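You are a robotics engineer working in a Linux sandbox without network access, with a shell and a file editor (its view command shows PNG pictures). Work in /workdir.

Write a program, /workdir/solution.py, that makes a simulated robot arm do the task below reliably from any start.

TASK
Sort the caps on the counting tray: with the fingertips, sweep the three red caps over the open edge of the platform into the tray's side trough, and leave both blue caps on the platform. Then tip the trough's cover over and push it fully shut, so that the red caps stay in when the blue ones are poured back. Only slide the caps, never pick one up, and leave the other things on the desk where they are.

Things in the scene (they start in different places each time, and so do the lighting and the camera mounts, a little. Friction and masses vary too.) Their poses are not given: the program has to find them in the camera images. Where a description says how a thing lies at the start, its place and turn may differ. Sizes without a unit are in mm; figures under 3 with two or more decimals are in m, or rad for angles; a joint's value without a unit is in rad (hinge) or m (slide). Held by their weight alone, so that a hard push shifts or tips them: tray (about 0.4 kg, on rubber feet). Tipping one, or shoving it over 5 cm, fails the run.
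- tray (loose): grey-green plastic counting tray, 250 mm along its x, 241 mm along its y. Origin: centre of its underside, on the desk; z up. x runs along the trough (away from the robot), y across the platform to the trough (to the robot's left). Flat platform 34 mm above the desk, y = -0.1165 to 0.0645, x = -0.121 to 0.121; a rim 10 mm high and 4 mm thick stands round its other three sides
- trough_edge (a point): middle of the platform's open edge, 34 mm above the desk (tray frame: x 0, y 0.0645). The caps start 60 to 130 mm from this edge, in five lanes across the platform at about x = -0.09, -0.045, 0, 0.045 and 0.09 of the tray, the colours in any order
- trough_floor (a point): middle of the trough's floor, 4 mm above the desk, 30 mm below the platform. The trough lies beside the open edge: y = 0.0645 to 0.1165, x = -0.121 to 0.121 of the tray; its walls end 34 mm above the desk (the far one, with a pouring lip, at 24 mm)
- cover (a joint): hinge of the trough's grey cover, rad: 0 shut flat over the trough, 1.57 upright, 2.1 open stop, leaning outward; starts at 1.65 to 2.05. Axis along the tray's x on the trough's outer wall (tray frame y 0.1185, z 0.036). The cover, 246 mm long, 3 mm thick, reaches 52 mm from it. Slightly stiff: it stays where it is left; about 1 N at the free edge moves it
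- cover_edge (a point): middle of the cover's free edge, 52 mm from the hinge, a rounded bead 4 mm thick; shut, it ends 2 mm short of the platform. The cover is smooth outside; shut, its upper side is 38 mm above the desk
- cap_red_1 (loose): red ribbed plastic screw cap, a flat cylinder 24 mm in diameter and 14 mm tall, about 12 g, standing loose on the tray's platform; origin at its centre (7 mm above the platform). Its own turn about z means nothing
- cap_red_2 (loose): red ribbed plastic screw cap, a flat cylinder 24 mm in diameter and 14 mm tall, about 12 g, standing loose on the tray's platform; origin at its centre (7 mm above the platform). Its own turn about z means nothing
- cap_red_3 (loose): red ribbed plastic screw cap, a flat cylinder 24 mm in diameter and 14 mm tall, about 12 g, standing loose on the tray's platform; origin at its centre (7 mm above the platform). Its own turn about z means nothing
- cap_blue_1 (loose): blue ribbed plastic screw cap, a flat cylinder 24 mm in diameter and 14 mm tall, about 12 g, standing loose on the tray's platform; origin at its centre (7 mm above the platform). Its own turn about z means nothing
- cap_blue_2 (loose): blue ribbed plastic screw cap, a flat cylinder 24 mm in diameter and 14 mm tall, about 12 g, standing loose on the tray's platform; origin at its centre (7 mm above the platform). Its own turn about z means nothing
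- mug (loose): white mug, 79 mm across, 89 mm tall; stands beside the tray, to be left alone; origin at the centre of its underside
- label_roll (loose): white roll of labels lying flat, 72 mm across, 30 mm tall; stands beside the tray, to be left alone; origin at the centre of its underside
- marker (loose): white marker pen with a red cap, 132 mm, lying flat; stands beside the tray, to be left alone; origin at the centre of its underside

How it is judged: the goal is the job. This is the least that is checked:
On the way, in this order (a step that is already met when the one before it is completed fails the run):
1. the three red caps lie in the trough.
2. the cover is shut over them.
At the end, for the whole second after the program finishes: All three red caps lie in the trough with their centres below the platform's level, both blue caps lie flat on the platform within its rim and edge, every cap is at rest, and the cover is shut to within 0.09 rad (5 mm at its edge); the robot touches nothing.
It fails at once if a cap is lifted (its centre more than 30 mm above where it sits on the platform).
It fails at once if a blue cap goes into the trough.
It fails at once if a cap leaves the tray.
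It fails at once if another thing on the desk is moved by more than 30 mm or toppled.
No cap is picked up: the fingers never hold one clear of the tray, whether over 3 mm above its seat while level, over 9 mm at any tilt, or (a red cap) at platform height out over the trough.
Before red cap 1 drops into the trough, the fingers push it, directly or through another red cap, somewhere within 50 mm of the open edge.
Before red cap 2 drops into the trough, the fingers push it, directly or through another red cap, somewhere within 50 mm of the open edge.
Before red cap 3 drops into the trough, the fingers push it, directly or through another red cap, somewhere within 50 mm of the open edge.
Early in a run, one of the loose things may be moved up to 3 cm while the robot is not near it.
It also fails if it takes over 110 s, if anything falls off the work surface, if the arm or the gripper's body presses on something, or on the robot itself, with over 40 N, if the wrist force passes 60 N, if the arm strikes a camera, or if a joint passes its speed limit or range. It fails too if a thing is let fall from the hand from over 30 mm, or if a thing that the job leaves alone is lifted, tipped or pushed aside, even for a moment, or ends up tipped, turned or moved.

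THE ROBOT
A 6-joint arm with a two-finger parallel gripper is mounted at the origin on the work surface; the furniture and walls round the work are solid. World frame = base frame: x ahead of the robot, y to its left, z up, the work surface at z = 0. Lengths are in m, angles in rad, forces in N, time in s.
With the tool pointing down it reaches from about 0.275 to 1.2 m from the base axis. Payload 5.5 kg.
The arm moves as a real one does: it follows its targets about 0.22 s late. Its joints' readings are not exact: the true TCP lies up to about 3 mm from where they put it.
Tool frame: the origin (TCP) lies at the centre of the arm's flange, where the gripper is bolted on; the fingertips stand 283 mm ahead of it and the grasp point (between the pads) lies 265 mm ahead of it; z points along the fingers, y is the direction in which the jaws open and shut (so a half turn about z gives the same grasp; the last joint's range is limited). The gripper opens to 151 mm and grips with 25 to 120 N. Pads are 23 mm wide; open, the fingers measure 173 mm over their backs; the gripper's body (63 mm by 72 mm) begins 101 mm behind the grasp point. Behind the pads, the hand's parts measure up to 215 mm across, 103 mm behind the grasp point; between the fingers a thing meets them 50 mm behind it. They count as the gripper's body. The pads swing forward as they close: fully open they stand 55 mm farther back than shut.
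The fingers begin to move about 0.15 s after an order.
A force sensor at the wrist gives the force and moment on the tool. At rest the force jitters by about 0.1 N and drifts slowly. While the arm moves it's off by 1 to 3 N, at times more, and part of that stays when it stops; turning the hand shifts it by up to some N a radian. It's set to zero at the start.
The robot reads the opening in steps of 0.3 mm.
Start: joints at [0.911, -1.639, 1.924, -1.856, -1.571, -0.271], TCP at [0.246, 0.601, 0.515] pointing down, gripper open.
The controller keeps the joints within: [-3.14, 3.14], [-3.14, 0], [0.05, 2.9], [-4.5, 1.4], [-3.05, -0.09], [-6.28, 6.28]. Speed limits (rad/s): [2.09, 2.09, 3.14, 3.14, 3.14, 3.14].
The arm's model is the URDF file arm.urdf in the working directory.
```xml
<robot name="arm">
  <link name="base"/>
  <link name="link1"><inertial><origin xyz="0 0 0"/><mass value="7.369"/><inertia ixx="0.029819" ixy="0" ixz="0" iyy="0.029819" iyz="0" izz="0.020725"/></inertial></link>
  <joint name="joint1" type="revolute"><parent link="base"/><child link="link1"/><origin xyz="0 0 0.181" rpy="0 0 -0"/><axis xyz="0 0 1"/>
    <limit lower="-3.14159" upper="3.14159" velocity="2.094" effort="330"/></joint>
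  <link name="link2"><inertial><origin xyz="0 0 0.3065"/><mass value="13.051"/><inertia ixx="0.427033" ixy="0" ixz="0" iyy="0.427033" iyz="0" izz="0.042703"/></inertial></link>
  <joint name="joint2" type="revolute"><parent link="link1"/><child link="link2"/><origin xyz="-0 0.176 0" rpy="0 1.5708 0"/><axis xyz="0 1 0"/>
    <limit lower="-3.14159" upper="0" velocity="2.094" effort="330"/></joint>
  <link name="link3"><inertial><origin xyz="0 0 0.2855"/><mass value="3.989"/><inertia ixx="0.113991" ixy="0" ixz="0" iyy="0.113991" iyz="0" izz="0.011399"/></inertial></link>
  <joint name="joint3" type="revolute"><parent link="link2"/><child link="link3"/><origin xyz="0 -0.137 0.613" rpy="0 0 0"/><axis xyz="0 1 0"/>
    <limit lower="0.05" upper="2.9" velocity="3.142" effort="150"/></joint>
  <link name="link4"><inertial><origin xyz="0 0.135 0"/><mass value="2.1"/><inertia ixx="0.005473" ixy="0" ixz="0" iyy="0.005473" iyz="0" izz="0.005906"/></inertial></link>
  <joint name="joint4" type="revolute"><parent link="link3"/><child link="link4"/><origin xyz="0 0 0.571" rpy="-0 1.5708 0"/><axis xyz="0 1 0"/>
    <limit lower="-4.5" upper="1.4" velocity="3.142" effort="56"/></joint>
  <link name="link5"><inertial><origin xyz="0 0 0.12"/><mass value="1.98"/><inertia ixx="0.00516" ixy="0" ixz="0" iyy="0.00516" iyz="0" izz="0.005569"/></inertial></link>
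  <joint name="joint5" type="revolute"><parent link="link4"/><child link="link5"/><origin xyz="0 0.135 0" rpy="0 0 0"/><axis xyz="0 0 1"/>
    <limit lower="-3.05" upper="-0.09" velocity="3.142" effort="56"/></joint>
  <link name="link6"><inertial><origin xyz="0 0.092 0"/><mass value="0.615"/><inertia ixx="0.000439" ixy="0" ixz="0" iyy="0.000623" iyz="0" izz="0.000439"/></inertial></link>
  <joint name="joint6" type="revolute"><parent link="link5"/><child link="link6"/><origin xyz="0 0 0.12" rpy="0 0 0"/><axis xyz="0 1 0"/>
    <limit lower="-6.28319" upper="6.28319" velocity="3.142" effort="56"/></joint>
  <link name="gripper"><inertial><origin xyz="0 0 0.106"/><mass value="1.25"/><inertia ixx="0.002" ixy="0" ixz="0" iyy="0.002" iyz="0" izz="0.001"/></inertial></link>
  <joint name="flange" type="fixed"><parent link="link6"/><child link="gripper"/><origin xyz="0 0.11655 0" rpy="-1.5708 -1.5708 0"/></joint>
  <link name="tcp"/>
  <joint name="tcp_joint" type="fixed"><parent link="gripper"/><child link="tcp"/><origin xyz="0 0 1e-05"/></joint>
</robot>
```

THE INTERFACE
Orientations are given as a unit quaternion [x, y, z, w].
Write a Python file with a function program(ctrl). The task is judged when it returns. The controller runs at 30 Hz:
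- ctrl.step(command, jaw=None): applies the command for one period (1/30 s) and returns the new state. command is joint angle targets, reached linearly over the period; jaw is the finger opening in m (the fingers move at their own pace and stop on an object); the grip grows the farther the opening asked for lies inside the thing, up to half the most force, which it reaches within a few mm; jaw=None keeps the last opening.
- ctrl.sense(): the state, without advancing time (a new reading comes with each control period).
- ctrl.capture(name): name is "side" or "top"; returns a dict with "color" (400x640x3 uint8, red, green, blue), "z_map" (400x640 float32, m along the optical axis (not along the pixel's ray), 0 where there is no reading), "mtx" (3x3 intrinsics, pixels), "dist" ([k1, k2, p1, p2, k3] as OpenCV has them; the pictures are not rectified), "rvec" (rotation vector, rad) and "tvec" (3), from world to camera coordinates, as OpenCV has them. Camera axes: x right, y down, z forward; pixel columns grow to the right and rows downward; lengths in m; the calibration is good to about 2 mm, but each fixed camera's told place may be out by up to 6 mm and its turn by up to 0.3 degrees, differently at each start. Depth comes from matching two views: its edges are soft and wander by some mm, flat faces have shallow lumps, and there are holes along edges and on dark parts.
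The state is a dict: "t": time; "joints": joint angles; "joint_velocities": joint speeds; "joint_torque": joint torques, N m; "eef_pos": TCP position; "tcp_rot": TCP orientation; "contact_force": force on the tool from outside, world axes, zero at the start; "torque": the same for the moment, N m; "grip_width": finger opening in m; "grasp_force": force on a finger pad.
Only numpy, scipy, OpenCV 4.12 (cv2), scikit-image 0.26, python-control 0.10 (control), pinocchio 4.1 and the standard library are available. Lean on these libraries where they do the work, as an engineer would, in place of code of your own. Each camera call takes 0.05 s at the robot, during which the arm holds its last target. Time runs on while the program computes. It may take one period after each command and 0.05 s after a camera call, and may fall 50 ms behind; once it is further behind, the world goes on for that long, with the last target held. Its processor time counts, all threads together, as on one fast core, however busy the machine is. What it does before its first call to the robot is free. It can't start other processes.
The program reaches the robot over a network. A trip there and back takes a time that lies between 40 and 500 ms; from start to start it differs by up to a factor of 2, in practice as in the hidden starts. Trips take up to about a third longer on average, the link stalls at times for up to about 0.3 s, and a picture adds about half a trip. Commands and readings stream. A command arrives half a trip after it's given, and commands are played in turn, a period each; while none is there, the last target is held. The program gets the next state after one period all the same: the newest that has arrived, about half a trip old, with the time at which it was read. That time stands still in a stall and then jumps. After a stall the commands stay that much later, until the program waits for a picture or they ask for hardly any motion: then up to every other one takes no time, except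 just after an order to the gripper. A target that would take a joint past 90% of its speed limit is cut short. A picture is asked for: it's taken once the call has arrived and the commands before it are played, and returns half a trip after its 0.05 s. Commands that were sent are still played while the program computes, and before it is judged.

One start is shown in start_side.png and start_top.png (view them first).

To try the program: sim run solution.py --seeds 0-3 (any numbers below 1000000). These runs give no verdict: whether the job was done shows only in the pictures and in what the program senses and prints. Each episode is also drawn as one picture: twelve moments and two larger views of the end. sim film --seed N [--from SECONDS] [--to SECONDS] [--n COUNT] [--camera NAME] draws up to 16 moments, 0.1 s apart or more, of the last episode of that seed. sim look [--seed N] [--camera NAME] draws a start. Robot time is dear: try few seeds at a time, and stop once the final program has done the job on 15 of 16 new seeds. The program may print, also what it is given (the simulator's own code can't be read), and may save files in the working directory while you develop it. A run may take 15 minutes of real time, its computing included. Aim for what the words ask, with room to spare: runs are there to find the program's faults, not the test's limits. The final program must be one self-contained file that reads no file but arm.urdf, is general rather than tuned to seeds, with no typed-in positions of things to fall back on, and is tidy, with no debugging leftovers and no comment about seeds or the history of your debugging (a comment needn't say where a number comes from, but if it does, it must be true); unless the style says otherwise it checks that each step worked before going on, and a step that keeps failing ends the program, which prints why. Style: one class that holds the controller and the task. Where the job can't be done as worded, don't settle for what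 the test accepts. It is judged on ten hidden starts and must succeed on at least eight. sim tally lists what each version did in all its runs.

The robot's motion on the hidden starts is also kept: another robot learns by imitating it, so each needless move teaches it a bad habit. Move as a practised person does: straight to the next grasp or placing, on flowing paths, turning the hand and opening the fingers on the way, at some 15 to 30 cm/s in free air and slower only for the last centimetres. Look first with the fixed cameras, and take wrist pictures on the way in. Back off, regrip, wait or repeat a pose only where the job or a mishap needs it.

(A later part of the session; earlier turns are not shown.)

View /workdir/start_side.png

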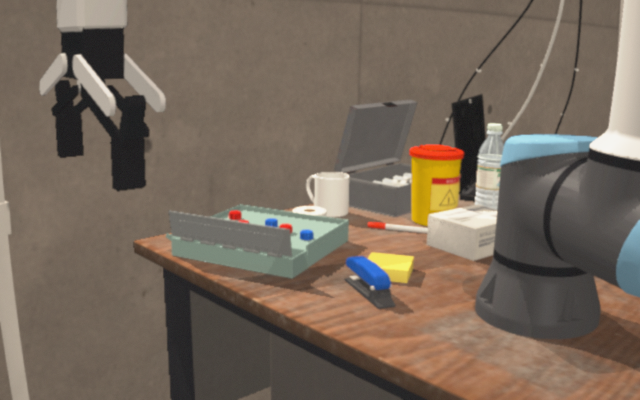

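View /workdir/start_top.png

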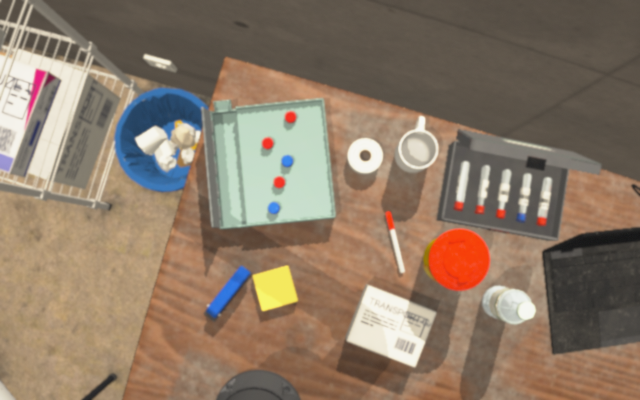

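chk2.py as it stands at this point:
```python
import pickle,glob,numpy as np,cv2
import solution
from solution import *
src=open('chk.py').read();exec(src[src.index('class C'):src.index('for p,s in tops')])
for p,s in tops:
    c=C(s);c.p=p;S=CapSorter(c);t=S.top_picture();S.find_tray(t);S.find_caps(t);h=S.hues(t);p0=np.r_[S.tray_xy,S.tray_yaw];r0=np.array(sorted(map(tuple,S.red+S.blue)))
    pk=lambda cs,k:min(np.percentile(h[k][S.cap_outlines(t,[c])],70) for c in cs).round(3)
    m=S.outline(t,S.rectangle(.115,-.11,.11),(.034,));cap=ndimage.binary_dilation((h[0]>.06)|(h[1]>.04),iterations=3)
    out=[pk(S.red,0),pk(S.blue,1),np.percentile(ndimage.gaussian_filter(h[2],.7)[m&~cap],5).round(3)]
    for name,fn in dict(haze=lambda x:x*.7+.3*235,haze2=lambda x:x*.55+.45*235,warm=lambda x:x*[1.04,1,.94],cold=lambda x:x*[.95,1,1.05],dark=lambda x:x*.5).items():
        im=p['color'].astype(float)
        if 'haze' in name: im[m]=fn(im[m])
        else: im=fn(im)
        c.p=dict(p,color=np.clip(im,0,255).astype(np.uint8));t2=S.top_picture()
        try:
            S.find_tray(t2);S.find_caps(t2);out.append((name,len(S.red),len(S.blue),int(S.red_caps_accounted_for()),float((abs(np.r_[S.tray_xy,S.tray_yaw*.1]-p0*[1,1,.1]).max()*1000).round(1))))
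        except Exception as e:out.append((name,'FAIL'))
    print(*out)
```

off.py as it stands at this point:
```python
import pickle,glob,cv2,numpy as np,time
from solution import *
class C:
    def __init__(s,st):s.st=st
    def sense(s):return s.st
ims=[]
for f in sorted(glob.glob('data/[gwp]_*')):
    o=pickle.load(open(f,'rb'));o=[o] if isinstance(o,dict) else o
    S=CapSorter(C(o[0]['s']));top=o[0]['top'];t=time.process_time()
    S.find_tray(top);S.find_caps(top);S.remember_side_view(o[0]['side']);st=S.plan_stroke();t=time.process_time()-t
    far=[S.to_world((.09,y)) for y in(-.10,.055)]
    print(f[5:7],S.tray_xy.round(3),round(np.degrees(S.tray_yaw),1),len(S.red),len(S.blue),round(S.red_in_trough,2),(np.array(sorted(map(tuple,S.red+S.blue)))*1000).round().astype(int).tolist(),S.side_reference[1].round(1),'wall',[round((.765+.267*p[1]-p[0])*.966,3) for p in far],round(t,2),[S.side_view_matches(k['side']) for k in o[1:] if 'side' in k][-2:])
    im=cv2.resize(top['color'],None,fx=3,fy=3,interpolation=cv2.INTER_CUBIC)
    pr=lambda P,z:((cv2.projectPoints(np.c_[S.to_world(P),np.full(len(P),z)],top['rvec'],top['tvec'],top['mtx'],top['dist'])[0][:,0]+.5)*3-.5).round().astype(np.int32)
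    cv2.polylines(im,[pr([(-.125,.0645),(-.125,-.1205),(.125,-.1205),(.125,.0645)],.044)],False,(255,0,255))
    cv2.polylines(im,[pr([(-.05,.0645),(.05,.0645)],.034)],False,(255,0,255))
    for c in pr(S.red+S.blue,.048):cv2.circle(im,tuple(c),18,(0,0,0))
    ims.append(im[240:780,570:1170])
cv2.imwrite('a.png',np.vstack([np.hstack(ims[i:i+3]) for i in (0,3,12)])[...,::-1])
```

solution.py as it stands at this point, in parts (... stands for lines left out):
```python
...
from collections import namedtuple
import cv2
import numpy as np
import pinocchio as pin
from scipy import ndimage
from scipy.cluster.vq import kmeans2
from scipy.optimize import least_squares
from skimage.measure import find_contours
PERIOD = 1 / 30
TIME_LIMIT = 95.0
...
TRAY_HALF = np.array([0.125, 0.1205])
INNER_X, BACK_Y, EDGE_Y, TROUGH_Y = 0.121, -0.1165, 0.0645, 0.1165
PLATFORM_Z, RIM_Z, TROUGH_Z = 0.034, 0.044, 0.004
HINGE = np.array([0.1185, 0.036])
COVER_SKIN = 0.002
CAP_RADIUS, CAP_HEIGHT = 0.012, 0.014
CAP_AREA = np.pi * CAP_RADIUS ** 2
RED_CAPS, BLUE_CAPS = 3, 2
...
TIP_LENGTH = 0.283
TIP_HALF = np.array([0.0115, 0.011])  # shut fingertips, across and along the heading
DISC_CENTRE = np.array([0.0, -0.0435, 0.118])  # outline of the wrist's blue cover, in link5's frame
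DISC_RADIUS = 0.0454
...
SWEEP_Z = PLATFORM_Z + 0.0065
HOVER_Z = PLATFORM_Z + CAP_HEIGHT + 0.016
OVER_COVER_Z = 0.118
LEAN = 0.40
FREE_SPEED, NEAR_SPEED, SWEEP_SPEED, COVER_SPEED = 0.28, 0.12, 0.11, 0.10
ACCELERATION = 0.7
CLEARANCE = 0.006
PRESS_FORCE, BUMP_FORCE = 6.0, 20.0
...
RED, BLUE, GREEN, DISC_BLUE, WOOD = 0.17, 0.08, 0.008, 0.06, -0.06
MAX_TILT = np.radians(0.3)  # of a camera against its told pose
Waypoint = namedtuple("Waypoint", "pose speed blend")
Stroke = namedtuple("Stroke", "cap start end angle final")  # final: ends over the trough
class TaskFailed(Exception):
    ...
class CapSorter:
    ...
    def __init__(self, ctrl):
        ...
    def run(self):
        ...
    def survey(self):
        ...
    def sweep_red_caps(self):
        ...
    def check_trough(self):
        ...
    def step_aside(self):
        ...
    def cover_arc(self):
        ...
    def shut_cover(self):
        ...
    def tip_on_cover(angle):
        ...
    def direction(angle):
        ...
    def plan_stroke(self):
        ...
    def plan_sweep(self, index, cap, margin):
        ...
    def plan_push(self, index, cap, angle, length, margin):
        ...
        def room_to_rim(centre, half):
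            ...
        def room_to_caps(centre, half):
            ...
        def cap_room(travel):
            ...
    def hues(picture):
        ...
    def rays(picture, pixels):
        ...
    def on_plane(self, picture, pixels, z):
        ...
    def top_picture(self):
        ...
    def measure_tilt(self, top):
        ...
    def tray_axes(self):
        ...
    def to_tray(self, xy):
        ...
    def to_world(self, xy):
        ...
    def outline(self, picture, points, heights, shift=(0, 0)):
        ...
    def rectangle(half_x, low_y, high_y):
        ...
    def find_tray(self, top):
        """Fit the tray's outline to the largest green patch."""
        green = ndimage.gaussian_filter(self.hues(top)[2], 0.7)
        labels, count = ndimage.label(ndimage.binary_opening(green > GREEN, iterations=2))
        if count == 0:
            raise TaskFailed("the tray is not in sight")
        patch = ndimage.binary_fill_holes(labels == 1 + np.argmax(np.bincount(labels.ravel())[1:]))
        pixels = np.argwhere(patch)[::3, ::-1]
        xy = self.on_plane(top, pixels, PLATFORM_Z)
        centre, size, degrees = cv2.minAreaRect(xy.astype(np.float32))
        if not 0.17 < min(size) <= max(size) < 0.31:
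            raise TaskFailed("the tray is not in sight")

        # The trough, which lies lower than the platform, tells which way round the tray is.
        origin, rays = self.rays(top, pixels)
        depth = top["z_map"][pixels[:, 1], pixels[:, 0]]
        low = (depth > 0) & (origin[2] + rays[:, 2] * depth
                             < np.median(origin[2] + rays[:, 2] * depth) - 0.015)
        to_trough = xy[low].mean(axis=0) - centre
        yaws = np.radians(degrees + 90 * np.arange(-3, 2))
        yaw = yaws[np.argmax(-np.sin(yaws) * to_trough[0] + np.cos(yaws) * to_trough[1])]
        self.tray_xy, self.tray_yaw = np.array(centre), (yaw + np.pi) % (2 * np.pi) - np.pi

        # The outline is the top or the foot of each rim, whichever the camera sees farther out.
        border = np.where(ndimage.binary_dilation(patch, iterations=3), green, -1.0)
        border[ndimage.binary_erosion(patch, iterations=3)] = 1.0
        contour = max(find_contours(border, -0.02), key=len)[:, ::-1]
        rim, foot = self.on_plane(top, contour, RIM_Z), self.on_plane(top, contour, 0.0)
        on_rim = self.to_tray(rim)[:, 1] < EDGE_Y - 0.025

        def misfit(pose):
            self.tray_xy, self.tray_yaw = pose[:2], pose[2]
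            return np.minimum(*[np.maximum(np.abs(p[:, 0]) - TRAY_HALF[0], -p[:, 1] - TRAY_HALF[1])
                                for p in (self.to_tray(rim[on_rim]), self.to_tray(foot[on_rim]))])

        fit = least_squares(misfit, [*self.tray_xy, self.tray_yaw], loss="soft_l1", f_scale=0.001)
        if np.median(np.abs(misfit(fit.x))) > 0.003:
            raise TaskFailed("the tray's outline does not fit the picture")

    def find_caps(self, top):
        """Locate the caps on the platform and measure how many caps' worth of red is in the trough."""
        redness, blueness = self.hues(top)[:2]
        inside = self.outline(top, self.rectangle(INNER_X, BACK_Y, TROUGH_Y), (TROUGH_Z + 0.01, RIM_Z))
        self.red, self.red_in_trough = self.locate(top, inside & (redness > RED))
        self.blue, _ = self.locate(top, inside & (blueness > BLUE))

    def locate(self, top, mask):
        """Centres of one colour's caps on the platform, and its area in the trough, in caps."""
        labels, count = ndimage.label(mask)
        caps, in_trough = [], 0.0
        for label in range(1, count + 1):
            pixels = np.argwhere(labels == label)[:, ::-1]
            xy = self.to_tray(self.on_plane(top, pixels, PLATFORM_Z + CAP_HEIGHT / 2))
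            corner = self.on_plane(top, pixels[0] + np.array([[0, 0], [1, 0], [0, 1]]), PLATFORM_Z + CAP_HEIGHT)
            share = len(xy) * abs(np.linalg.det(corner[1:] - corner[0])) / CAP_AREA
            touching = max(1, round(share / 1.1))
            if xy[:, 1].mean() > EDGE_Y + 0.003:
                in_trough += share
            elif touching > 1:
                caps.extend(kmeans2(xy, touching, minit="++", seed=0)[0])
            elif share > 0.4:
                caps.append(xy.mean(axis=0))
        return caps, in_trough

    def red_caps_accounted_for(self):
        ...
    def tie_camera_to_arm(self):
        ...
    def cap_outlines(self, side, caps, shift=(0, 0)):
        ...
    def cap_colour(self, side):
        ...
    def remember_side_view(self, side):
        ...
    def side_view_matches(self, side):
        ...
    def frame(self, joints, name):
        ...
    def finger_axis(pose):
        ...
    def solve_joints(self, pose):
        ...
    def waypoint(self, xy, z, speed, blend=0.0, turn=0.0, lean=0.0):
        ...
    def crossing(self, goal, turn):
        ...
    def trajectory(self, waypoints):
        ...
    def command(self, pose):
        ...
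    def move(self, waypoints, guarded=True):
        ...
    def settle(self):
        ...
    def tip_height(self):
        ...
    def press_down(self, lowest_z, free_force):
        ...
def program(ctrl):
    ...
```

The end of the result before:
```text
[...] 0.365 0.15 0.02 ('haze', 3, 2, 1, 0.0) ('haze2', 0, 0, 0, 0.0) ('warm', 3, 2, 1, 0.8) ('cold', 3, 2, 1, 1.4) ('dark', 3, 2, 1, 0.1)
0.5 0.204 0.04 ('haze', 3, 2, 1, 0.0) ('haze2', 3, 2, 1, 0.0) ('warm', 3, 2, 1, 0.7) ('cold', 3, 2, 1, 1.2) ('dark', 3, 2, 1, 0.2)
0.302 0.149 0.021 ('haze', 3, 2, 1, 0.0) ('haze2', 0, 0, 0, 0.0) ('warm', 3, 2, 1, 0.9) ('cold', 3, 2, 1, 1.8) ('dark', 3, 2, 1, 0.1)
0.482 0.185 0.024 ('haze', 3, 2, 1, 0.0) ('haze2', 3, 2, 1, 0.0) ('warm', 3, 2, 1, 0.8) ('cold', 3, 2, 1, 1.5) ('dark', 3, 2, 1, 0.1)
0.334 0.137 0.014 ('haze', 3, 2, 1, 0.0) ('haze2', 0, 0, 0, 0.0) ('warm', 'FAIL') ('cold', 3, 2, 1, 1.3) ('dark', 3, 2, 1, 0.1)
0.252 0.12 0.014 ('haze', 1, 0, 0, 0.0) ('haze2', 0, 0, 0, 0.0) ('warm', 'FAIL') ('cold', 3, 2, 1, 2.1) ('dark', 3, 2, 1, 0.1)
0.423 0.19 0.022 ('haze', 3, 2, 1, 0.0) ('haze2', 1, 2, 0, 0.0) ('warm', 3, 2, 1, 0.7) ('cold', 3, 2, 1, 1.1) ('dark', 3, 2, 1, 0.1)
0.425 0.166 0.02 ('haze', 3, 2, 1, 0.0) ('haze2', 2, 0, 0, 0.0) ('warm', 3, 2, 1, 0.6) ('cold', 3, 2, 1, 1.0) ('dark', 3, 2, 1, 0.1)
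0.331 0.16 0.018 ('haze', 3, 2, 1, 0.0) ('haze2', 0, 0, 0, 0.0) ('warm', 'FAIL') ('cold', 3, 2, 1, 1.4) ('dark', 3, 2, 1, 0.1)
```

```bash
cd /workdir; python - <<'E'
s=open('solution.py').read()
def rep(a,b):
    global s
    assert s.count(a)==1,a
    s=s.replace(a,b)
rep('''        """Fit the tray's outline to the largest green patch."""
        green = ndimage.gaussian_filter(self.hues(top)[2], 0.7)
        labels, count = ndimage.label(ndimage.binary_opening(green > GREEN, iterations=2))
        if count == 0:
            raise TaskFailed("the tray is not in sight")
''','''        """Locate the tray, allowing for light that makes it look less green."""
        green = ndimage.gaussian_filter(self.hues(top)[2], 0.7)
        if not any(self.fit_tray(top, green, level) for level in (GREEN, 0.0, -GREEN)):
            raise TaskFailed("the tray is not in sight")

    def fit_tray(self, top, green, level):
        """Fit the tray's outline to the largest patch greener than this level; True if it fits."""
        labels, count = ndimage.label(ndimage.binary_opening(green > level, iterations=2))
        if count == 0:
            return False
''')
rep('''        if not 0.17 < min(size) <= max(size) < 0.31:
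            raise TaskFailed("the tray is not in sight")
''','''        if not 0.21 < min(size) <= max(size) < 0.31:
            return False
''')
rep('''        low = (depth > 0) & (origin[2] + rays[:, 2] * depth
                             < np.median(origin[2] + rays[:, 2] * depth) - 0.015)
''','''        height = origin[2] + rays[:, 2] * depth
        low = height < np.median(height) - 0.015
        if low.mean() < 0.05:
            return False
''')
rep('''        if np.median(np.abs(misfit(fit.x))) > 0.003:
            raise TaskFailed("the tray's outline does not fit the picture")
''','''        return np.percentile(np.abs(misfit(fit.x)), 80) < 0.004
''')
rep("self.rectangle(INNER_X, BACK_Y, TROUGH_Y), (TROUGH_Z + 0.01, RIM_Z))","self.rectangle(INNER_X - 0.002, BACK_Y + 0.002, TROUGH_Y),\n                              (TROUGH_Z + CAP_HEIGHT, RIM_Z))")
rep("self.locate(top, inside & (redness > RED))","self.locate(top, redness * inside, RED / 3)")
rep("self.locate(top, inside & (blueness > BLUE))","self.locate(top, blueness * inside, BLUE / 3)")
rep('''    def locate(self, top, mask):
        """Centres of one colour's caps on the platform, and its area in the trough, in caps."""
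        labels, count = ndimage.label(mask)
''','''    def locate(self, top, hue, faintest):
        """Centres of one colour's caps on the platform, and its area in the trough, in caps.

        Glare washes colours out, so each blob is outlined relative to its own strongest pixel.
        """
        labels, count = ndimage.label(hue > faintest)
''')
rep('''            pixels = np.argwhere(labels == label)[:, ::-1]
''','''            blob = labels == label
            pixels = np.argwhere(blob & (hue > 0.35 * hue[blob].max()))[:, ::-1]
''')
rep('''            if xy[:, 1].mean() > EDGE_Y + 0.003:
                in_trough += share
            elif touching > 1:
                caps.extend(kmeans2(xy, touching, minit="++", seed=0)[0])
            elif share > 0.4:
''','''            if share < 0.35:
                continue
            if xy[:, 1].mean() > EDGE_Y + 0.003:
                in_trough += share
            elif touching > 1:
                caps.extend(kmeans2(xy, touching, minit="++", rng=0)[0])
            else:
''')
open('solution.py','w').write(s)
E
python -c "
from scipy.cluster.vq import kmeans2;import numpy as np;print(kmeans2(np.random.rand(50,2),2,minit='++',rng=0)[0])"; python chk2.py; python ana.py 9; python off.py | cut -c1-110
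```

```text
[[0.21750868 0.42931681]
 [0.77190823 0.51734947]]
0.447 0.186 0.022 ('haze', 3, 2, 1, 0.0) ('haze2', 3, 2, 1, 0.0) ('warm', 3, 2, 1, 0.7) ('cold', 3, 2, 1, 1.3) ('dark', 3, 2, 1, 0.2)
0.388 0.135 0.016 ('haze', 3, 2, 1, 0.0) ('haze2', 3, 2, 1, 0.0) ('warm', 3, 2, 1, 0.8) ('cold', 3, 2, 1, 1.3) ('dark', 3, 2, 1, 0.1)
0.496 0.171 0.026 ('haze', 3, 2, 1, 0.0) ('haze2', 3, 2, 1, 0.0) ('warm', 3, 2, 1, 0.8) ('cold', 3, 2, 1, 1.3) ('dark', 3, 2, 1, 0.1)
0.474 0.186 0.026 ('haze', 3, 2, 1, 0.0) ('haze2', 3, 2, 1, 0.0) ('warm', 3, 2, 1, 0.7) ('cold', 3, 2, 1, 1.6) ('dark', 3, 2, 1, 0.2)
0.398 0.162 0.013 ('haze', 3, 2, 1, 0.0) ('haze2', 3, 2, 1, 0.0) ('warm', 3, 2, 1, 1.2) ('cold', 3, 2, 1, 1.1) ('dark', 3, 2, 1, 0.1)
0.374 0.168 0.021 ('haze', 3, 2, 1, 0.0) ('haze2', 3, 2, 1, 0.0) ('warm', 3, 2, 1, 0.6) ('cold', 3, 2, 1, 1.0) ('dark', 3, 2, 1, 0.1)
0.276 0.147 0.021 ('haze', 3, 2, 1, 0.0) ('haze2', 3, 2, 1, 0.0) ('warm', 3, 2, 1, 1.0) ('cold', 3, 2, 1, 2.5) ('dark', 3, 2, 1, 0.2)
0.354 0.185 0.021 ('haze', 3, 2, 1, 0.0) ('haze2', 3, 2, 1, 0.0) ('warm', 3, 2, 1, 0.7) ('cold', 3, 2, 1, 1.2) ('dark', 3, 2, 1, 0.1)
0.294 0.153 0.017 ('haze', 3, 2, 1, 0.0) ('haze2', 3, 2, 1, 0.0) ('warm', 3, 2, 1, 0.7) ('cold', 3, 2, 1, 1.4) ('dark', 3, 2, 1, 0.1)
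0.416 0.207 0.036 ('haze', 3, 2, 1, 0.0) ('haze2', 3, 2, 1, 0.0) ('warm', 3, 2, 1, 0.9) ('cold', 3, 2, 1, 1.5) ('dark', 3, 2, 1, 0.1)
0.389 0.187 0.027 ('haze', 3, 2, 1, 0.0) ('haze2', 3, 2, 1, 0.0) ('warm', 3, 2, 1, 0.8) ('cold', 3, 2, 1, 2.0) ('dark', 3, 2, 1, 0.1)
0.19 0.105 0.017 ('haze', 3, 2, 1, 0.0) ('haze2', 3, 2, 1, 0.0) ('warm', 3, 2, 1, 0.8) ('cold', 3, 2, 1, 1.3) ('dark', 3, 2, 1, 0.1)
0.251 0.123 0.022 ('haze', 3, 2, 1, 0.0) ('haze2', 3, 2, 1, 0.0) ('warm', 3, 2, 1, 1.1) ('cold', 3, 2, 1, 2.5) ('dark', 3, 2, 1, 0.2)
0.294 0.15 0.021 ('haze', 3, 2, 1, 0.0) ('haze2', 3, 2, 1, 0.0) ('warm', 3, 2, 1, 0.8) ('cold', 3, 2, 1, 1.8) ('dark', 3, 2, 1, 0.1)
0.382 0.165 0.011 ('haze', 3, 2, 1, 0.0) ('haze2', 3, 2, 1, 0.0) ('warm', 3, 2, 1, 0.8) ('cold', 3, 2, 1, 1.2) ('dark', 3, 2, 1, 0.1)
0.48 0.185 0.024 ('haze', 3, 2, 1, 0.0) ('haze2', 3, 2, 1, 0.0) ('warm', 3, 2, 1, 0.8) ('cold', 3, 2, 1, 1.5) ('dark', 3, 2, 1, 0.1)
0.252 0.12 0.014 ('haze', 3, 2, 1, 0.0) ('haze2', 3, 2, 1, 0.0) ('warm', 3, 2, 1, 1.3) ('cold', 3, 2, 1, 2.1) ('dark', 3, 2, 1, 0.1)
0.345 0.126 0.016 ('haze', 3, 2, 1, 0.0) ('haze2', 3, 2, 1, 0.0) ('warm', 3, 2, 1, 0.8) ('cold', 3, 2, 1, 1.4) ('dark', 3, 2, 1, 0.1)
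0.364 0.15 0.02 ('haze', 3, 2, 1, 0.0) ('haze2', 3, 2, 1, 0.0) ('warm', 3, 2, 1, 0.8) ('cold', 3, 2, 1, 1.4) ('dark', 3, 2, 1, 0.1)
0.5 0.204 0.04 ('haze', 3, 2, 1, 0.0) ('haze2', 3, 2, 1, 0.0) ('warm', 3, 2, 1, 0.7) ('cold', 3, 2, 1, 1.2) ('dark', 3, 2, 1, 0.2)
0.302 0.149 0.021 ('haze', 3, 2, 1, 0.0) ('haze2', 3, 2, 1, 0.0) ('warm', 3, 2, 1, 0.9) ('cold', 3, 2, 1, 1.8) ('dark', 3, 2, 1, 0.1)
0.48 0.185 0.024 ('haze', 3, 2, 1, 0.0) ('haze2', 3, 2, 1, 0.0) ('warm', 3, 2, 1, 0.8) ('cold', 3, 2, 1, 1.5) ('dark', 3, 2, 1, 0.1)
0.334 0.137 0.014 ('haze', 3, 2, 1, 0.0) ('haze2', 3, 2, 1, 0.0) ('warm', 3, 2, 1, 0.9) ('cold', 3, 2, 1, 1.3) ('dark', 3, 2, 1, 0.1)
0.252 0.12 0.014 ('haze', 3, 2, 1, 0.0) ('haze2', 3, 2, 1, 0.0) ('warm', 3, 2, 1, 1.3) ('cold', 3, 2, 1, 2.1) ('dark', 3, 2, 1, 0.1)
0.421 0.19 0.022 ('haze', 3, 2, 1, 0.0) ('haze2', 3, 2, 1, 0.0) ('warm', 3, 2, 1, 0.7) ('cold', 3, 2, 1, 1.1) ('dark', 3, 2, 1, 0.1)
0.425 0.166 0.02 ('haze', 3, 2, 1, 0.0) ('haze2', 3, 2, 1, 0.0) ('warm', 3, 2, 1, 0.6) ('cold', 3, 2, 1, 1.0) ('dark', 3, 2, 1, 0.1)
0.33 0.16 0.018 ('haze', 3, 2, 1, 0.0) ('haze2', 3, 2, 1, 0.0) ('warm', 3, 2, 1, 0.8) ('cold', 3, 2, 1, 1.4) ('dark', 3, 2, 1, 0.1)
203127327 pics 8 trough 2.89 blue moved 0.2 tray [ 0.503 -0.069 -0.023] wall 0.131 F before cover 2.6 minz 0.0406
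384606706 pics 8 trough 3.09 blue moved 0.2 tray [ 0.514 -0.055  0.055] wall 0.125 F before cover 2.1 minz 0.0405
883177784 pics 8 trough 2.63 blue moved 0.2 tray [ 0.553 -0.053 -0.111] wall 0.133 F before cover 2.6 minz 0.0405
399508222 pics 8 trough 2.97 blue moved 0.2 tray [ 0.54  -0.019 -0.075] wall 0.197 F before cover 2.1 minz 0.0406
308162374 pics 8 trough 2.99 blue moved 0.4 tray [ 0.518 -0.097 -0.076] wall 0.106 F before cover 2.5 minz 0.0405
427343143 pics 8 trough 2.91 blue moved 0.1 tray [ 0.493 -0.082  0.257] wall 0.123 F before cover 2.7 minz 0.0406
883011104 pics 8 trough 2.69 blue moved 0.0 tray [ 0.556 -0.089 -0.124] wall 0.122 F before cover 2.5 minz 0.0406
783313868 pics 8 trough 2.75 blue moved 0.2 tray [ 0.556 -0.066  0.22 ] wall 0.084 F before cover 2.0 minz 0.0405
215254410 pics 8 trough 2.71 blue moved 0.0 tray [ 0.519 -0.092  0.284] wall 0.116 F before cover 2.8 minz 0.0406
Traceback (most recent call last):
  File "/workdir/off.py", line 12, in <module>
    print(f[5:7],S.tray_xy.round(3),round(np.degrees(S.tray_yaw),1),len(S.red),len(S.blue),round(S.red_in_trough,2),(np.array(sorted(map(tuple,S.red+S.blue)))*1000).round().astype(int).tolist(),S.side_reference[1].round(1),'wall',[round((.765+.267*p[1]-p[0])*.966,3) for p in far],round(t,2),[S.side_view_matches(k['side']) for k in o[1:] if 'side' in k][-2:])
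                                                                                                                                                                                                  ~~~~~~~~~~~~~~~~~~~~~~~~~^^^
numpy._core._exceptions._UFuncOutputCastingError: Cannot cast ufunc 'multiply' output from dtype('float64') to dtype('bool') with casting rule 'same_kind'
```

```bash
cd /workdir; sed -n 1,215p solution.py; awk 'length>120' solution.py; sim run solution.py --seeds 1000-1007 | grep -v -e drawn -e printed
```

```text
"""Sweep the red caps of a counting tray into its trough and shut the cover.

The top camera finds the tray and the caps and is tied to the arm by the round
blue cover on the wrist. The side camera, which the arm does not block, checks
the platform before each stroke. All contact is made with the shut fingertips.

Units are m, rad, N and s. A hand pose is (x, y, z, heading, lean): the place of
the fingertips, the way the back of the pushing finger faces, and how far the
wrist leans that way.
"""
from collections import namedtuple

import cv2
import numpy as np
import pinocchio as pin
from scipy import ndimage
from scipy.cluster.vq import kmeans2
from scipy.optimize import least_squares
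from skimage.measure import find_contours

PERIOD = 1 / 30
TIME_LIMIT = 95.0

# Tray and caps, in the tray's frame.
TRAY_HALF = np.array([0.125, 0.1205])
INNER_X, BACK_Y, EDGE_Y, TROUGH_Y = 0.121, -0.1165, 0.0645, 0.1165
PLATFORM_Z, RIM_Z, TROUGH_Z = 0.034, 0.044, 0.004
HINGE = np.array([0.1185, 0.036])
COVER_SKIN = 0.002
CAP_RADIUS, CAP_HEIGHT = 0.012, 0.014
CAP_AREA = np.pi * CAP_RADIUS ** 2
RED_CAPS, BLUE_CAPS = 3, 2

# Hand.
TIP_LENGTH = 0.283
TIP_HALF = np.array([0.0115, 0.011])  # shut fingertips, across and along the heading
DISC_CENTRE = np.array([0.0, -0.0435, 0.118])  # outline of the wrist's blue cover, in link5's frame
DISC_RADIUS = 0.0454

# Motion.
SWEEP_Z = PLATFORM_Z + 0.0065
HOVER_Z = PLATFORM_Z + CAP_HEIGHT + 0.016
OVER_COVER_Z = 0.118
LEAN = 0.40
FREE_SPEED, NEAR_SPEED, SWEEP_SPEED, COVER_SPEED = 0.28, 0.12, 0.11, 0.10
ACCELERATION = 0.7
CLEARANCE = 0.006
PRESS_FORCE, BUMP_FORCE = 6.0, 20.0

# Cameras: colour thresholds and calibration.
RED, BLUE, GREEN, DISC_BLUE, WOOD = 0.17, 0.08, 0.008, 0.06, -0.06
MAX_TILT = np.radians(0.3)  # of a camera against its told pose

Waypoint = namedtuple("Waypoint", "pose speed blend")
Stroke = namedtuple("Stroke", "cap start end angle final")  # final: ends over the trough


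class TaskFailed(Exception):
    """The job cannot go on; the message says why."""


class CapSorter:
    """Holds the controller and does the task."""

    def __init__(self, ctrl):
        self.ctrl = ctrl
        self.model = pin.buildModelFromUrdf("arm.urdf")
        self.data = self.model.createData()
        self.state = ctrl.sense()
        self.joints = np.array(self.state["joints"])
        tcp = self.frame(self.joints, "tcp")
        tip = tcp.act(np.array([0.0, 0.0, TIP_LENGTH]))
        self.pose = np.r_[tip, np.arctan2(-tcp.rotation[1, 1], -tcp.rotation[0, 1]), 0.0]
        self.route = []  # waypoints that lead into the next move
        self.top_tilt = None  # rotation that levels the desk in the top camera
        self.tray_xy, self.tray_yaw = None, None  # as the top camera sees them
        self.offset = None  # from there to the arm's coordinates
        self.red, self.blue, self.red_in_trough = [], [], 0.0
        self.side_reference = None

    # ------------------------------------------------------------------ task

    def run(self):
        self.survey()
        for _ in range(6):
            if self.sweep_red_caps() and self.check_trough():
                break
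            self.step_aside()
            self.survey()
        else:
            raise TaskFailed("the red caps could not all be swept into the trough")
        self.route = self.cover_arc()
        for _ in range(3):
            if self.shut_cover():
                print("done: red caps in the trough, blue caps on the platform, cover shut")
                return
        raise TaskFailed("the cover does not shut")

    def survey(self):
        """Map the tray and the caps while the arm is out of both cameras' way."""
        for _ in range(3):
            top = self.top_picture()
            self.find_tray(top)
            self.find_caps(top)
            if len(self.blue) == BLUE_CAPS and self.red_caps_accounted_for():
                self.remember_side_view(self.ctrl.capture("side"))
                return
        raise TaskFailed(f"found {len(self.red)} red and {len(self.blue)} blue caps on the platform "
                         f"and about {self.red_in_trough:.0f} red in the trough")

    def sweep_red_caps(self):
        """Clear the platform of red caps; False as soon as the map needs to be made anew."""
        entering = True
        while self.red:
            stroke = self.plan_stroke()
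            heading = (stroke.angle + np.pi / 2) % np.pi - np.pi / 2
            if entering:
                self.route.append(self.crossing(stroke.start, heading))
            self.move([self.waypoint(stroke.start, HOVER_Z, FREE_SPEED, turn=heading)])
            if not self.side_view_matches(self.ctrl.capture("side")):
                print("the platform does not match the map: looking again")
                return False
            if self.offset is None:
                self.tie_camera_to_arm()
            entering = False

            self.route = [
                self.waypoint(stroke.start, HOVER_Z - 0.010, NEAR_SPEED, 0.005, heading),
                self.waypoint(stroke.start, SWEEP_Z, NEAR_SPEED, 0.007, heading),
                self.waypoint(stroke.end, SWEEP_Z, SWEEP_SPEED, 0.008, heading),
                self.waypoint(stroke.end, HOVER_Z + 0.004, FREE_SPEED, 0.018, heading)]
            if not stroke.final:
                return False
            del self.red[stroke.cap]
        return True

    def check_trough(self):
        """Go behind the cover and see from there whether the caps are sorted.

        Leaning the wrist outward aims the fingers at the cover and clears the top camera's view.
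        """
        x = self.to_tray(self.route[-1].pose[:2])[0] if self.route else 0.0
        self.move([self.waypoint((0.6 * x, 0.085), OVER_COVER_Z, FREE_SPEED, 0.03, lean=0.45 * LEAN),
                   self.waypoint((0.1 * x, 0.180), OVER_COVER_Z - 0.008, FREE_SPEED, 0.035, lean=LEAN),
                   self.waypoint((0.0, 0.166), 0.066, NEAR_SPEED, lean=LEAN)])
        self.find_caps(self.top_picture())
        if not self.red and len(self.blue) == BLUE_CAPS and self.red_caps_accounted_for():
            return True
        print(f"{len(self.red)} red and {len(self.blue)} blue caps on the platform: looking again")
        self.route = [self.waypoint((0.0, 0.185), OVER_COVER_Z, NEAR_SPEED, 0.02, lean=LEAN)]
        return False

    def step_aside(self):
        """Lift the hand to where both cameras see the whole tray."""
        last = self.route[-1].pose if self.route else self.pose
        lifted = np.r_[last[:2], OVER_COVER_Z + 0.02, last[3:]]
        self.move([Waypoint(lifted, FREE_SPEED, 0.03),
                   self.waypoint((0.0, 0.21), OVER_COVER_Z + 0.04, FREE_SPEED, lean=LEAN)])
        self.settle()

    def cover_arc(self):
        """Waypoints that carry the cover round its hinge until it is nearly shut."""
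        return [self.waypoint((0.0, y), z, COVER_SPEED, 0.004, lean=LEAN)
                for y, z in map(self.tip_on_cover, np.linspace(1.85, 0.3, 8))]

    def shut_cover(self):
        """Press the cover home, withdraw and look; True if it is shut."""
        y, shut_z = self.tip_on_cover(0.0)
        free_force = self.ctrl.sense()["contact_force"][2]
        self.move([self.waypoint((0.0, y), shut_z + 0.0023, COVER_SPEED, lean=LEAN)])
        stop_z = self.press_down(shut_z - 0.005, free_force)
        self.move([self.waypoint((0.0, y), shut_z + 0.014, NEAR_SPEED, 0.01, lean=LEAN),
                   self.waypoint((0.0, TROUGH_Y), 0.105, FREE_SPEED, lean=LEAN)], guarded=False)
        self.find_caps(self.top_picture())
        if self.red or len(self.blue) != BLUE_CAPS:
            raise TaskFailed("the caps on the platform changed while the cover was shut")
        if stop_z is None:
            print("the fingertips did not meet the cover's stop")
            return False
        gap = stop_z - shut_z
        print(f"cover stopped {1000 * gap:+.1f} mm from its nominal shut height")
        return gap < 0.004 and self.red_in_trough < 0.3

    @staticmethod
    def tip_on_cover(angle):
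        """Place (y, z) of the leaning fingertips when they touch the cover at this hinge angle."""
        radius = np.interp(angle, [0.3, 1.0], [0.046, 0.040])
        stand_off = COVER_SKIN + TIP_HALF[1] * abs(np.sin(angle - LEAN))
        return (HINGE + radius * np.array([-np.cos(angle), np.sin(angle)])
                + stand_off * np.array([np.sin(angle), np.cos(angle)]))

    # -------------------------------------------------------- stroke planning

    @staticmethod
    def direction(angle):
        """Unit vector in the tray's frame; angle 0 points straight at the trough."""
        return np.array([-np.sin(angle), np.cos(angle)])

    def plan_stroke(self):
        """Choose the next stroke: a sweep into the trough, or else a shunt that makes one possible."""
        order = sorted(range(len(self.red)), key=lambda i: self.red[i][0])
        for margin in (CLEARANCE, CLEARANCE / 2):
            for i in order:
                sweep = self.plan_sweep(i, self.red[i], margin)
                if sweep:
                    return sweep
        for length in (0.02, 0.035, 0.05, 0.07):
            for i in order:
                for angle in sorted(np.radians(np.arange(-180, 180, 10)), key=abs):
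                    shunt = self.plan_push(i, self.red[i], angle, length, CLEARANCE / 2)
                    goal = self.red[i] + length * self.direction(angle)
                    if shunt and goal[1] < EDGE_Y - CAP_RADIUS and self.plan_sweep(i, goal, CLEARANCE / 2):
                        return shunt._replace(final=False)
        raise TaskFailed("no red cap can be reached without touching a blue one or the rim")

seed 1000: ran (23.32 s)
  peaks (forces smoothed over 0.04 s; joint_speed as a share of its limit): {'wrist_N': 21.55, 'joint_speed': 0.32}
    cover stopped -0.0 mm from its nominal shut height
    done: red caps in the trough, blue caps on the platform, cover shut
seed 1001: ran (22.47 s)
  peaks (forces smoothed over 0.04 s; joint_speed as a share of its limit): {'wrist_N': 19.02, 'joint_speed': 0.31}
    cover stopped +0.0 mm from its nominal shut height
    done: red caps in the trough, blue caps on the platform, cover shut
seed 1002: ran (22.85 s)
  peaks (forces smoothed over 0.04 s; joint_speed as a share of its limit): {'wrist_N': 21.02, 'joint_speed': 0.34}
    cover stopped -0.0 mm from its nominal shut height
    done: red caps in the trough, blue caps on the platform, cover shut
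seed 1003: ran (19.83 s)
  peaks (forces smoothed over 0.04 s; joint_speed as a share of its limit): {'wrist_N': 21.99, 'joint_speed': 0.34}
    cover stopped -0.1 mm from its nominal shut height
    done: red caps in the trough, blue caps on the platform, cover shut
seed 1004: ran (22.13 s)
  peaks (forces smoothed over 0.04 s; joint_speed as a share of its limit): {'wrist_N': 21.65, 'joint_speed': 0.34}
    cover stopped -0.1 mm from its nominal shut height
    done: red caps in the trough, blue caps on the platform, cover shut
seed 1005: ran (23.97 s)
  peaks (forces smoothed over 0.04 s; joint_speed as a share of its limit): {'wrist_N': 25.2, 'joint_speed': 0.34}
    cover stopped -0.1 mm from its nominal shut height
    done: red caps in the trough, blue caps on the platform, cover shut
seed 1006: ran (22.87 s)
  peaks (forces smoothed over 0.04 s; joint_speed as a share of its limit): {'wrist_N': 24.84, 'joint_speed': 0.34}
    cover stopped -0.1 mm from its nominal shut height
    done: red caps in the trough, blue caps on the platform, cover shut
seed 1007: ran (20.67 s)
  peaks (forces smoothed over 0.04 s; joint_speed as a share of its limit): {'wrist_N': 18.74, 'joint_speed': 0.28}
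    cover stopped +0.0 mm from its nominal shut height
    done: red caps in the trough, blue caps on the platform, cover shut
8 run
```

```bash
cd /workdir; sim run solution.py --seeds 1008-1015 | grep -v -e drawn -e printed; python - <<'E'
import cv2,glob,numpy as np
t=[]
for s in range(1000,1016):
    im=cv2.imread(sorted(glob.glob(f'pics/film_*_{s}.png'))[-1])
    a=np.hstack([im[740:990,170:460],im[790:1040,710:1000]]);cv2.putText(a,str(s),(3,15),0,.5,(0,255,255));t.append(a)
cv2.imwrite('a.png',np.vstack([np.hstack(t[i:i+3]+[t[0]*0]*(3-len(t[i:i+3]))) for i in range(0,16,3)]))
E
sim tally | tail -8; sim film --seed 1012 --from 6 --to 10 --n 16 --camera side
```

View /workdir/a.png

```text
seed 1008: ran (23.82 s)
  peaks (forces smoothed over 0.04 s; joint_speed as a share of its limit): {'wrist_N': 24.95, 'joint_speed': 0.32}
    cover stopped -0.1 mm from its nominal shut height
    done: red caps in the trough, blue caps on the platform, cover shut
seed 1009: ran (23.11 s)
  peaks (forces smoothed over 0.04 s; joint_speed as a share of its limit): {'wrist_N': 24.02, 'joint_speed': 0.35}
    cover stopped -0.1 mm from its nominal shut height
    done: red caps in the trough, blue caps on the platform, cover shut
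seed 1010: ran (20.42 s)
  peaks (forces smoothed over 0.04 s; joint_speed as a share of its limit): {'wrist_N': 23.09, 'joint_speed': 0.35}
    cover stopped -0.1 mm from its nominal shut height
    done: red caps in the trough, blue caps on the platform, cover shut
seed 1011: ran (20.04 s)
  peaks (forces smoothed over 0.04 s; joint_speed as a share of its limit): {'wrist_N': 18.72, 'joint_speed': 0.32}
    cover stopped -0.0 mm from its nominal shut height
    done: red caps in the trough, blue caps on the platform, cover shut
seed 1012: ran (20.68 s)
  peaks (forces smoothed over 0.04 s; joint_speed as a share of its limit): {'wrist_N': 19.96, 'joint_speed': 0.31}
    cover stopped -0.1 mm from its nominal shut height
    done: red caps in the trough, blue caps on the platform, cover shut
seed 1013: ran (20.68 s)
  peaks (forces smoothed over 0.04 s; joint_speed as a share of its limit): {'wrist_N': 22.38, 'joint_speed': 0.32}
    cover stopped -0.1 mm from its nominal shut height
    done: red caps in the trough, blue caps on the platform, cover shut
seed 1014: ran (23.77 s)
  peaks (forces smoothed over 0.04 s; joint_speed as a share of its limit): {'wrist_N': 25.11, 'joint_speed': 0.33}
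    cover stopped -0.1 mm from its nominal shut height
    done: red caps in the trough, blue caps on the platform, cover shut
seed 1015: ran (23.02 s)
  peaks (forces smoothed over 0.04 s; joint_speed as a share of its limit): {'wrist_N': 21.56, 'joint_speed': 0.38}
    cover stopped -0.1 mm from its nominal shut height
    done: red caps in the trough, blue caps on the platform, cover shut
8 run
version 4, exp.py: 3 runs, on seeds 20-22; peak wrist force 0 N, highest fall 0 mm, largest shift of a thing to be left alone 0 mm
version 5, exp.py: 3 runs, on seeds 20-22; peak wrist force 44 N, highest fall 0 mm, largest shift of a thing to be left alone 0 mm
version 6, dev.py: 3 runs, on seeds 30-32; peak wrist force 13 N, highest fall 14 mm, largest shift of a thing to be left alone 0 mm
version 7, nudge0.py: 1 runs, on seeds 31; peak wrist force 2 N, highest fall 13 mm, largest shift of a thing to be left alone 0 mm
version 8, nudge1.py: 1 runs, on seeds 32; peak wrist force 21 N, highest fall 13 mm, largest shift of a thing to be left alone 0 mm
version 9, nudge2.py: 1 runs, on seeds 30; peak wrist force 23 N, highest fall 14 mm, largest shift of a thing to be left alone 0 mm
version 10, dev.py: 6 runs, on seeds 14-15,40-43; peak wrist force 25 N, highest fall 14 mm, largest shift of a thing to be left alone 0 mm
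version 11, solution.py as it stands: 16 runs, on seeds 1000-1015; peak wrist force 25 N, highest fall 14 mm, largest shift of a thing to be left alone 0 mm
picture: /workdir/pics/part_0_1012.png
```

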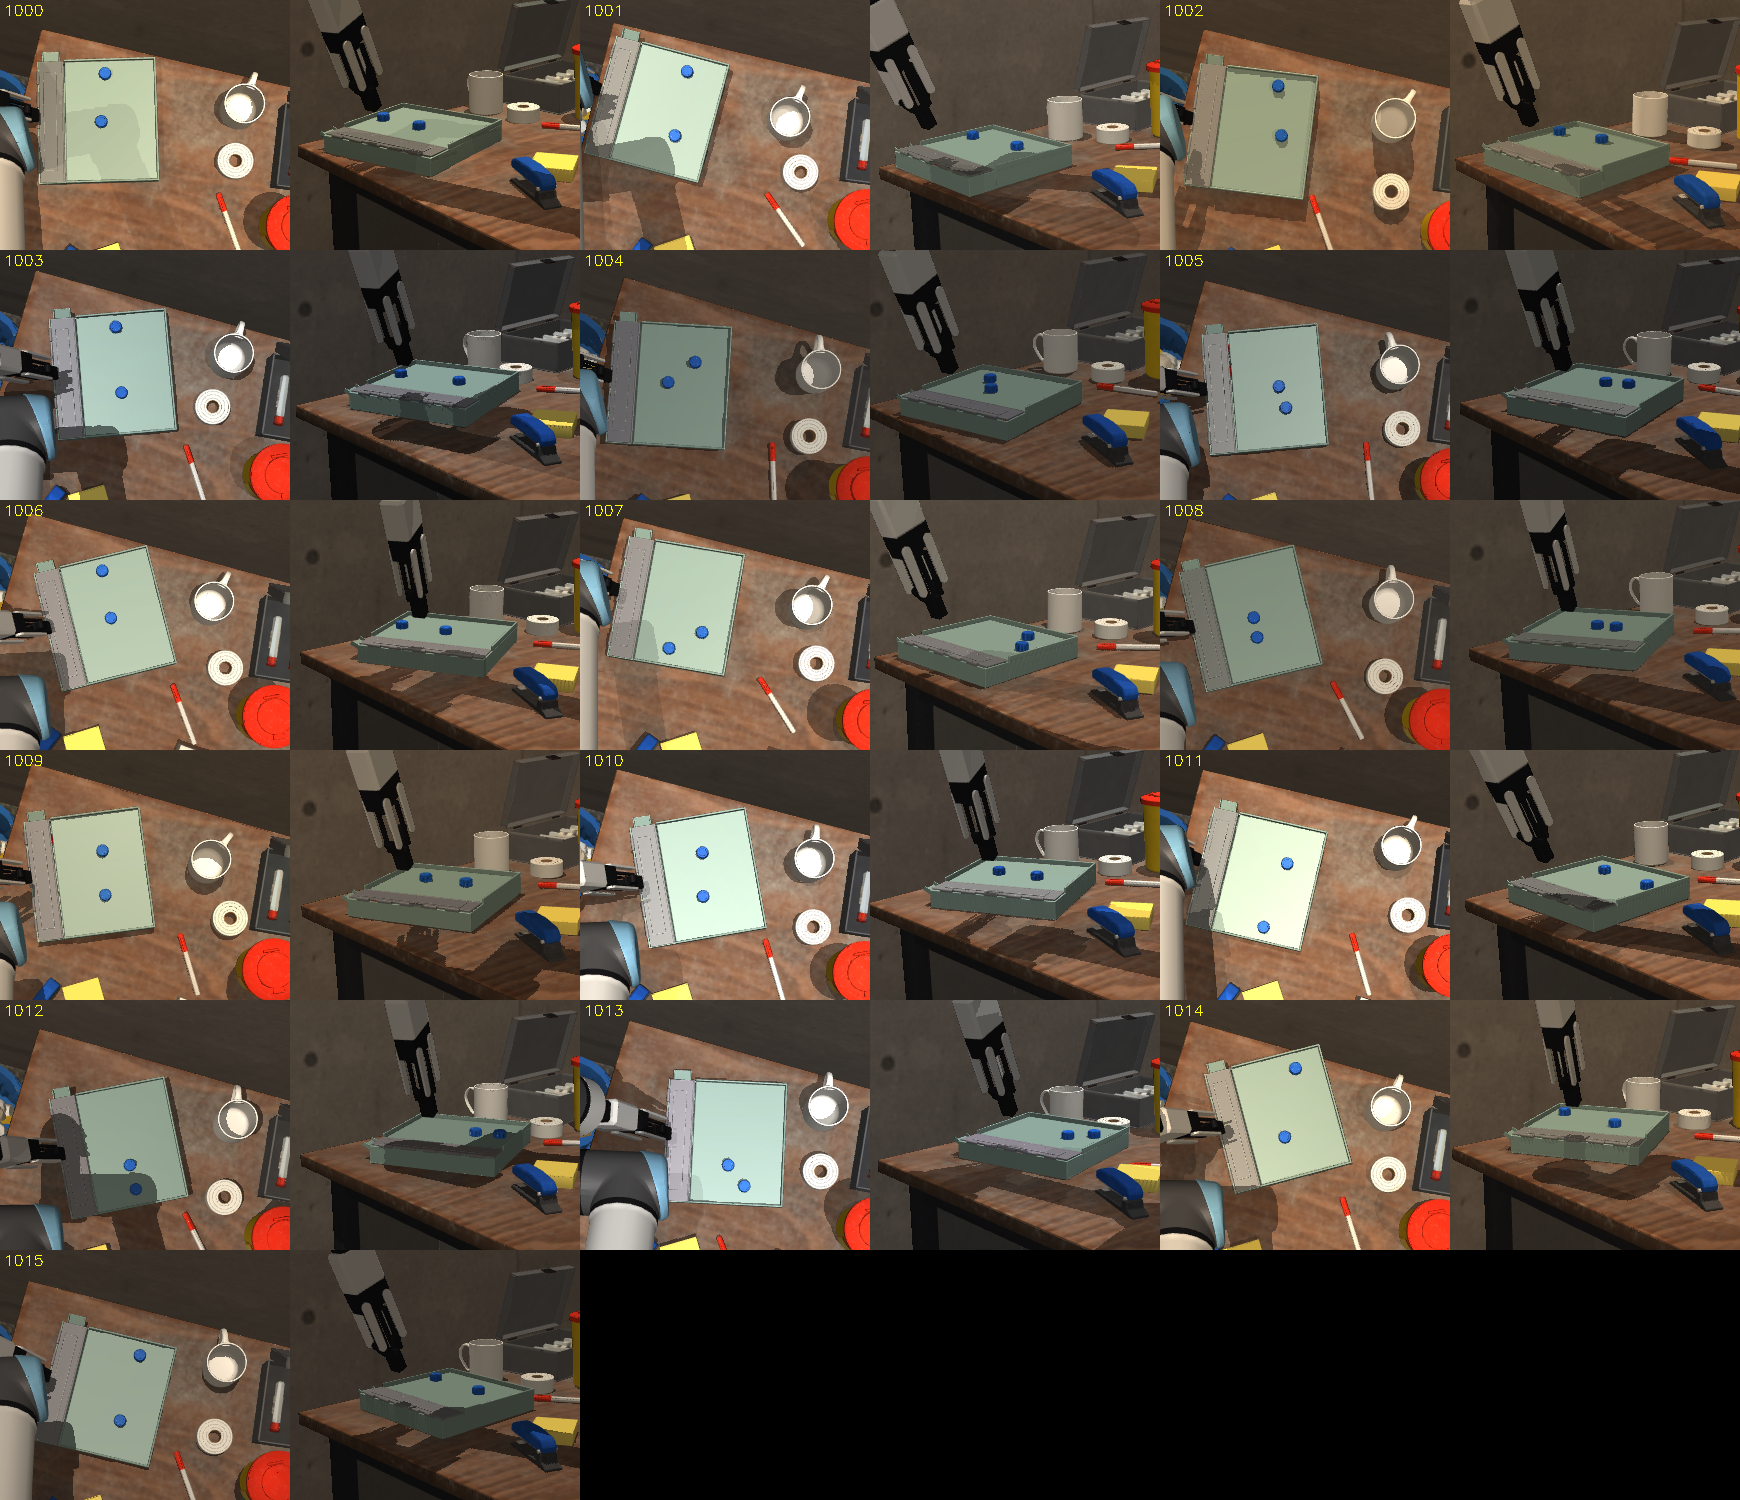

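```bash
cd /workdir; rm -rf data __pycache__ grab.py probe*.py view.py v[2-7].py off.py dry.py exp*.py dev*.py nudge*.py chk*.py ana.py a.png b.png c.png p0.png p1.png; ls; sim tally | tail -1
```

```text
arm.urdf
pics
solution.py
start_side.png
start_top.png
version 11, solution.py as it stands: 16 runs, on seeds 1000-1015; peak wrist force 25 N, highest fall 14 mm, largest shift of a thing to be left alone 0 mm
```

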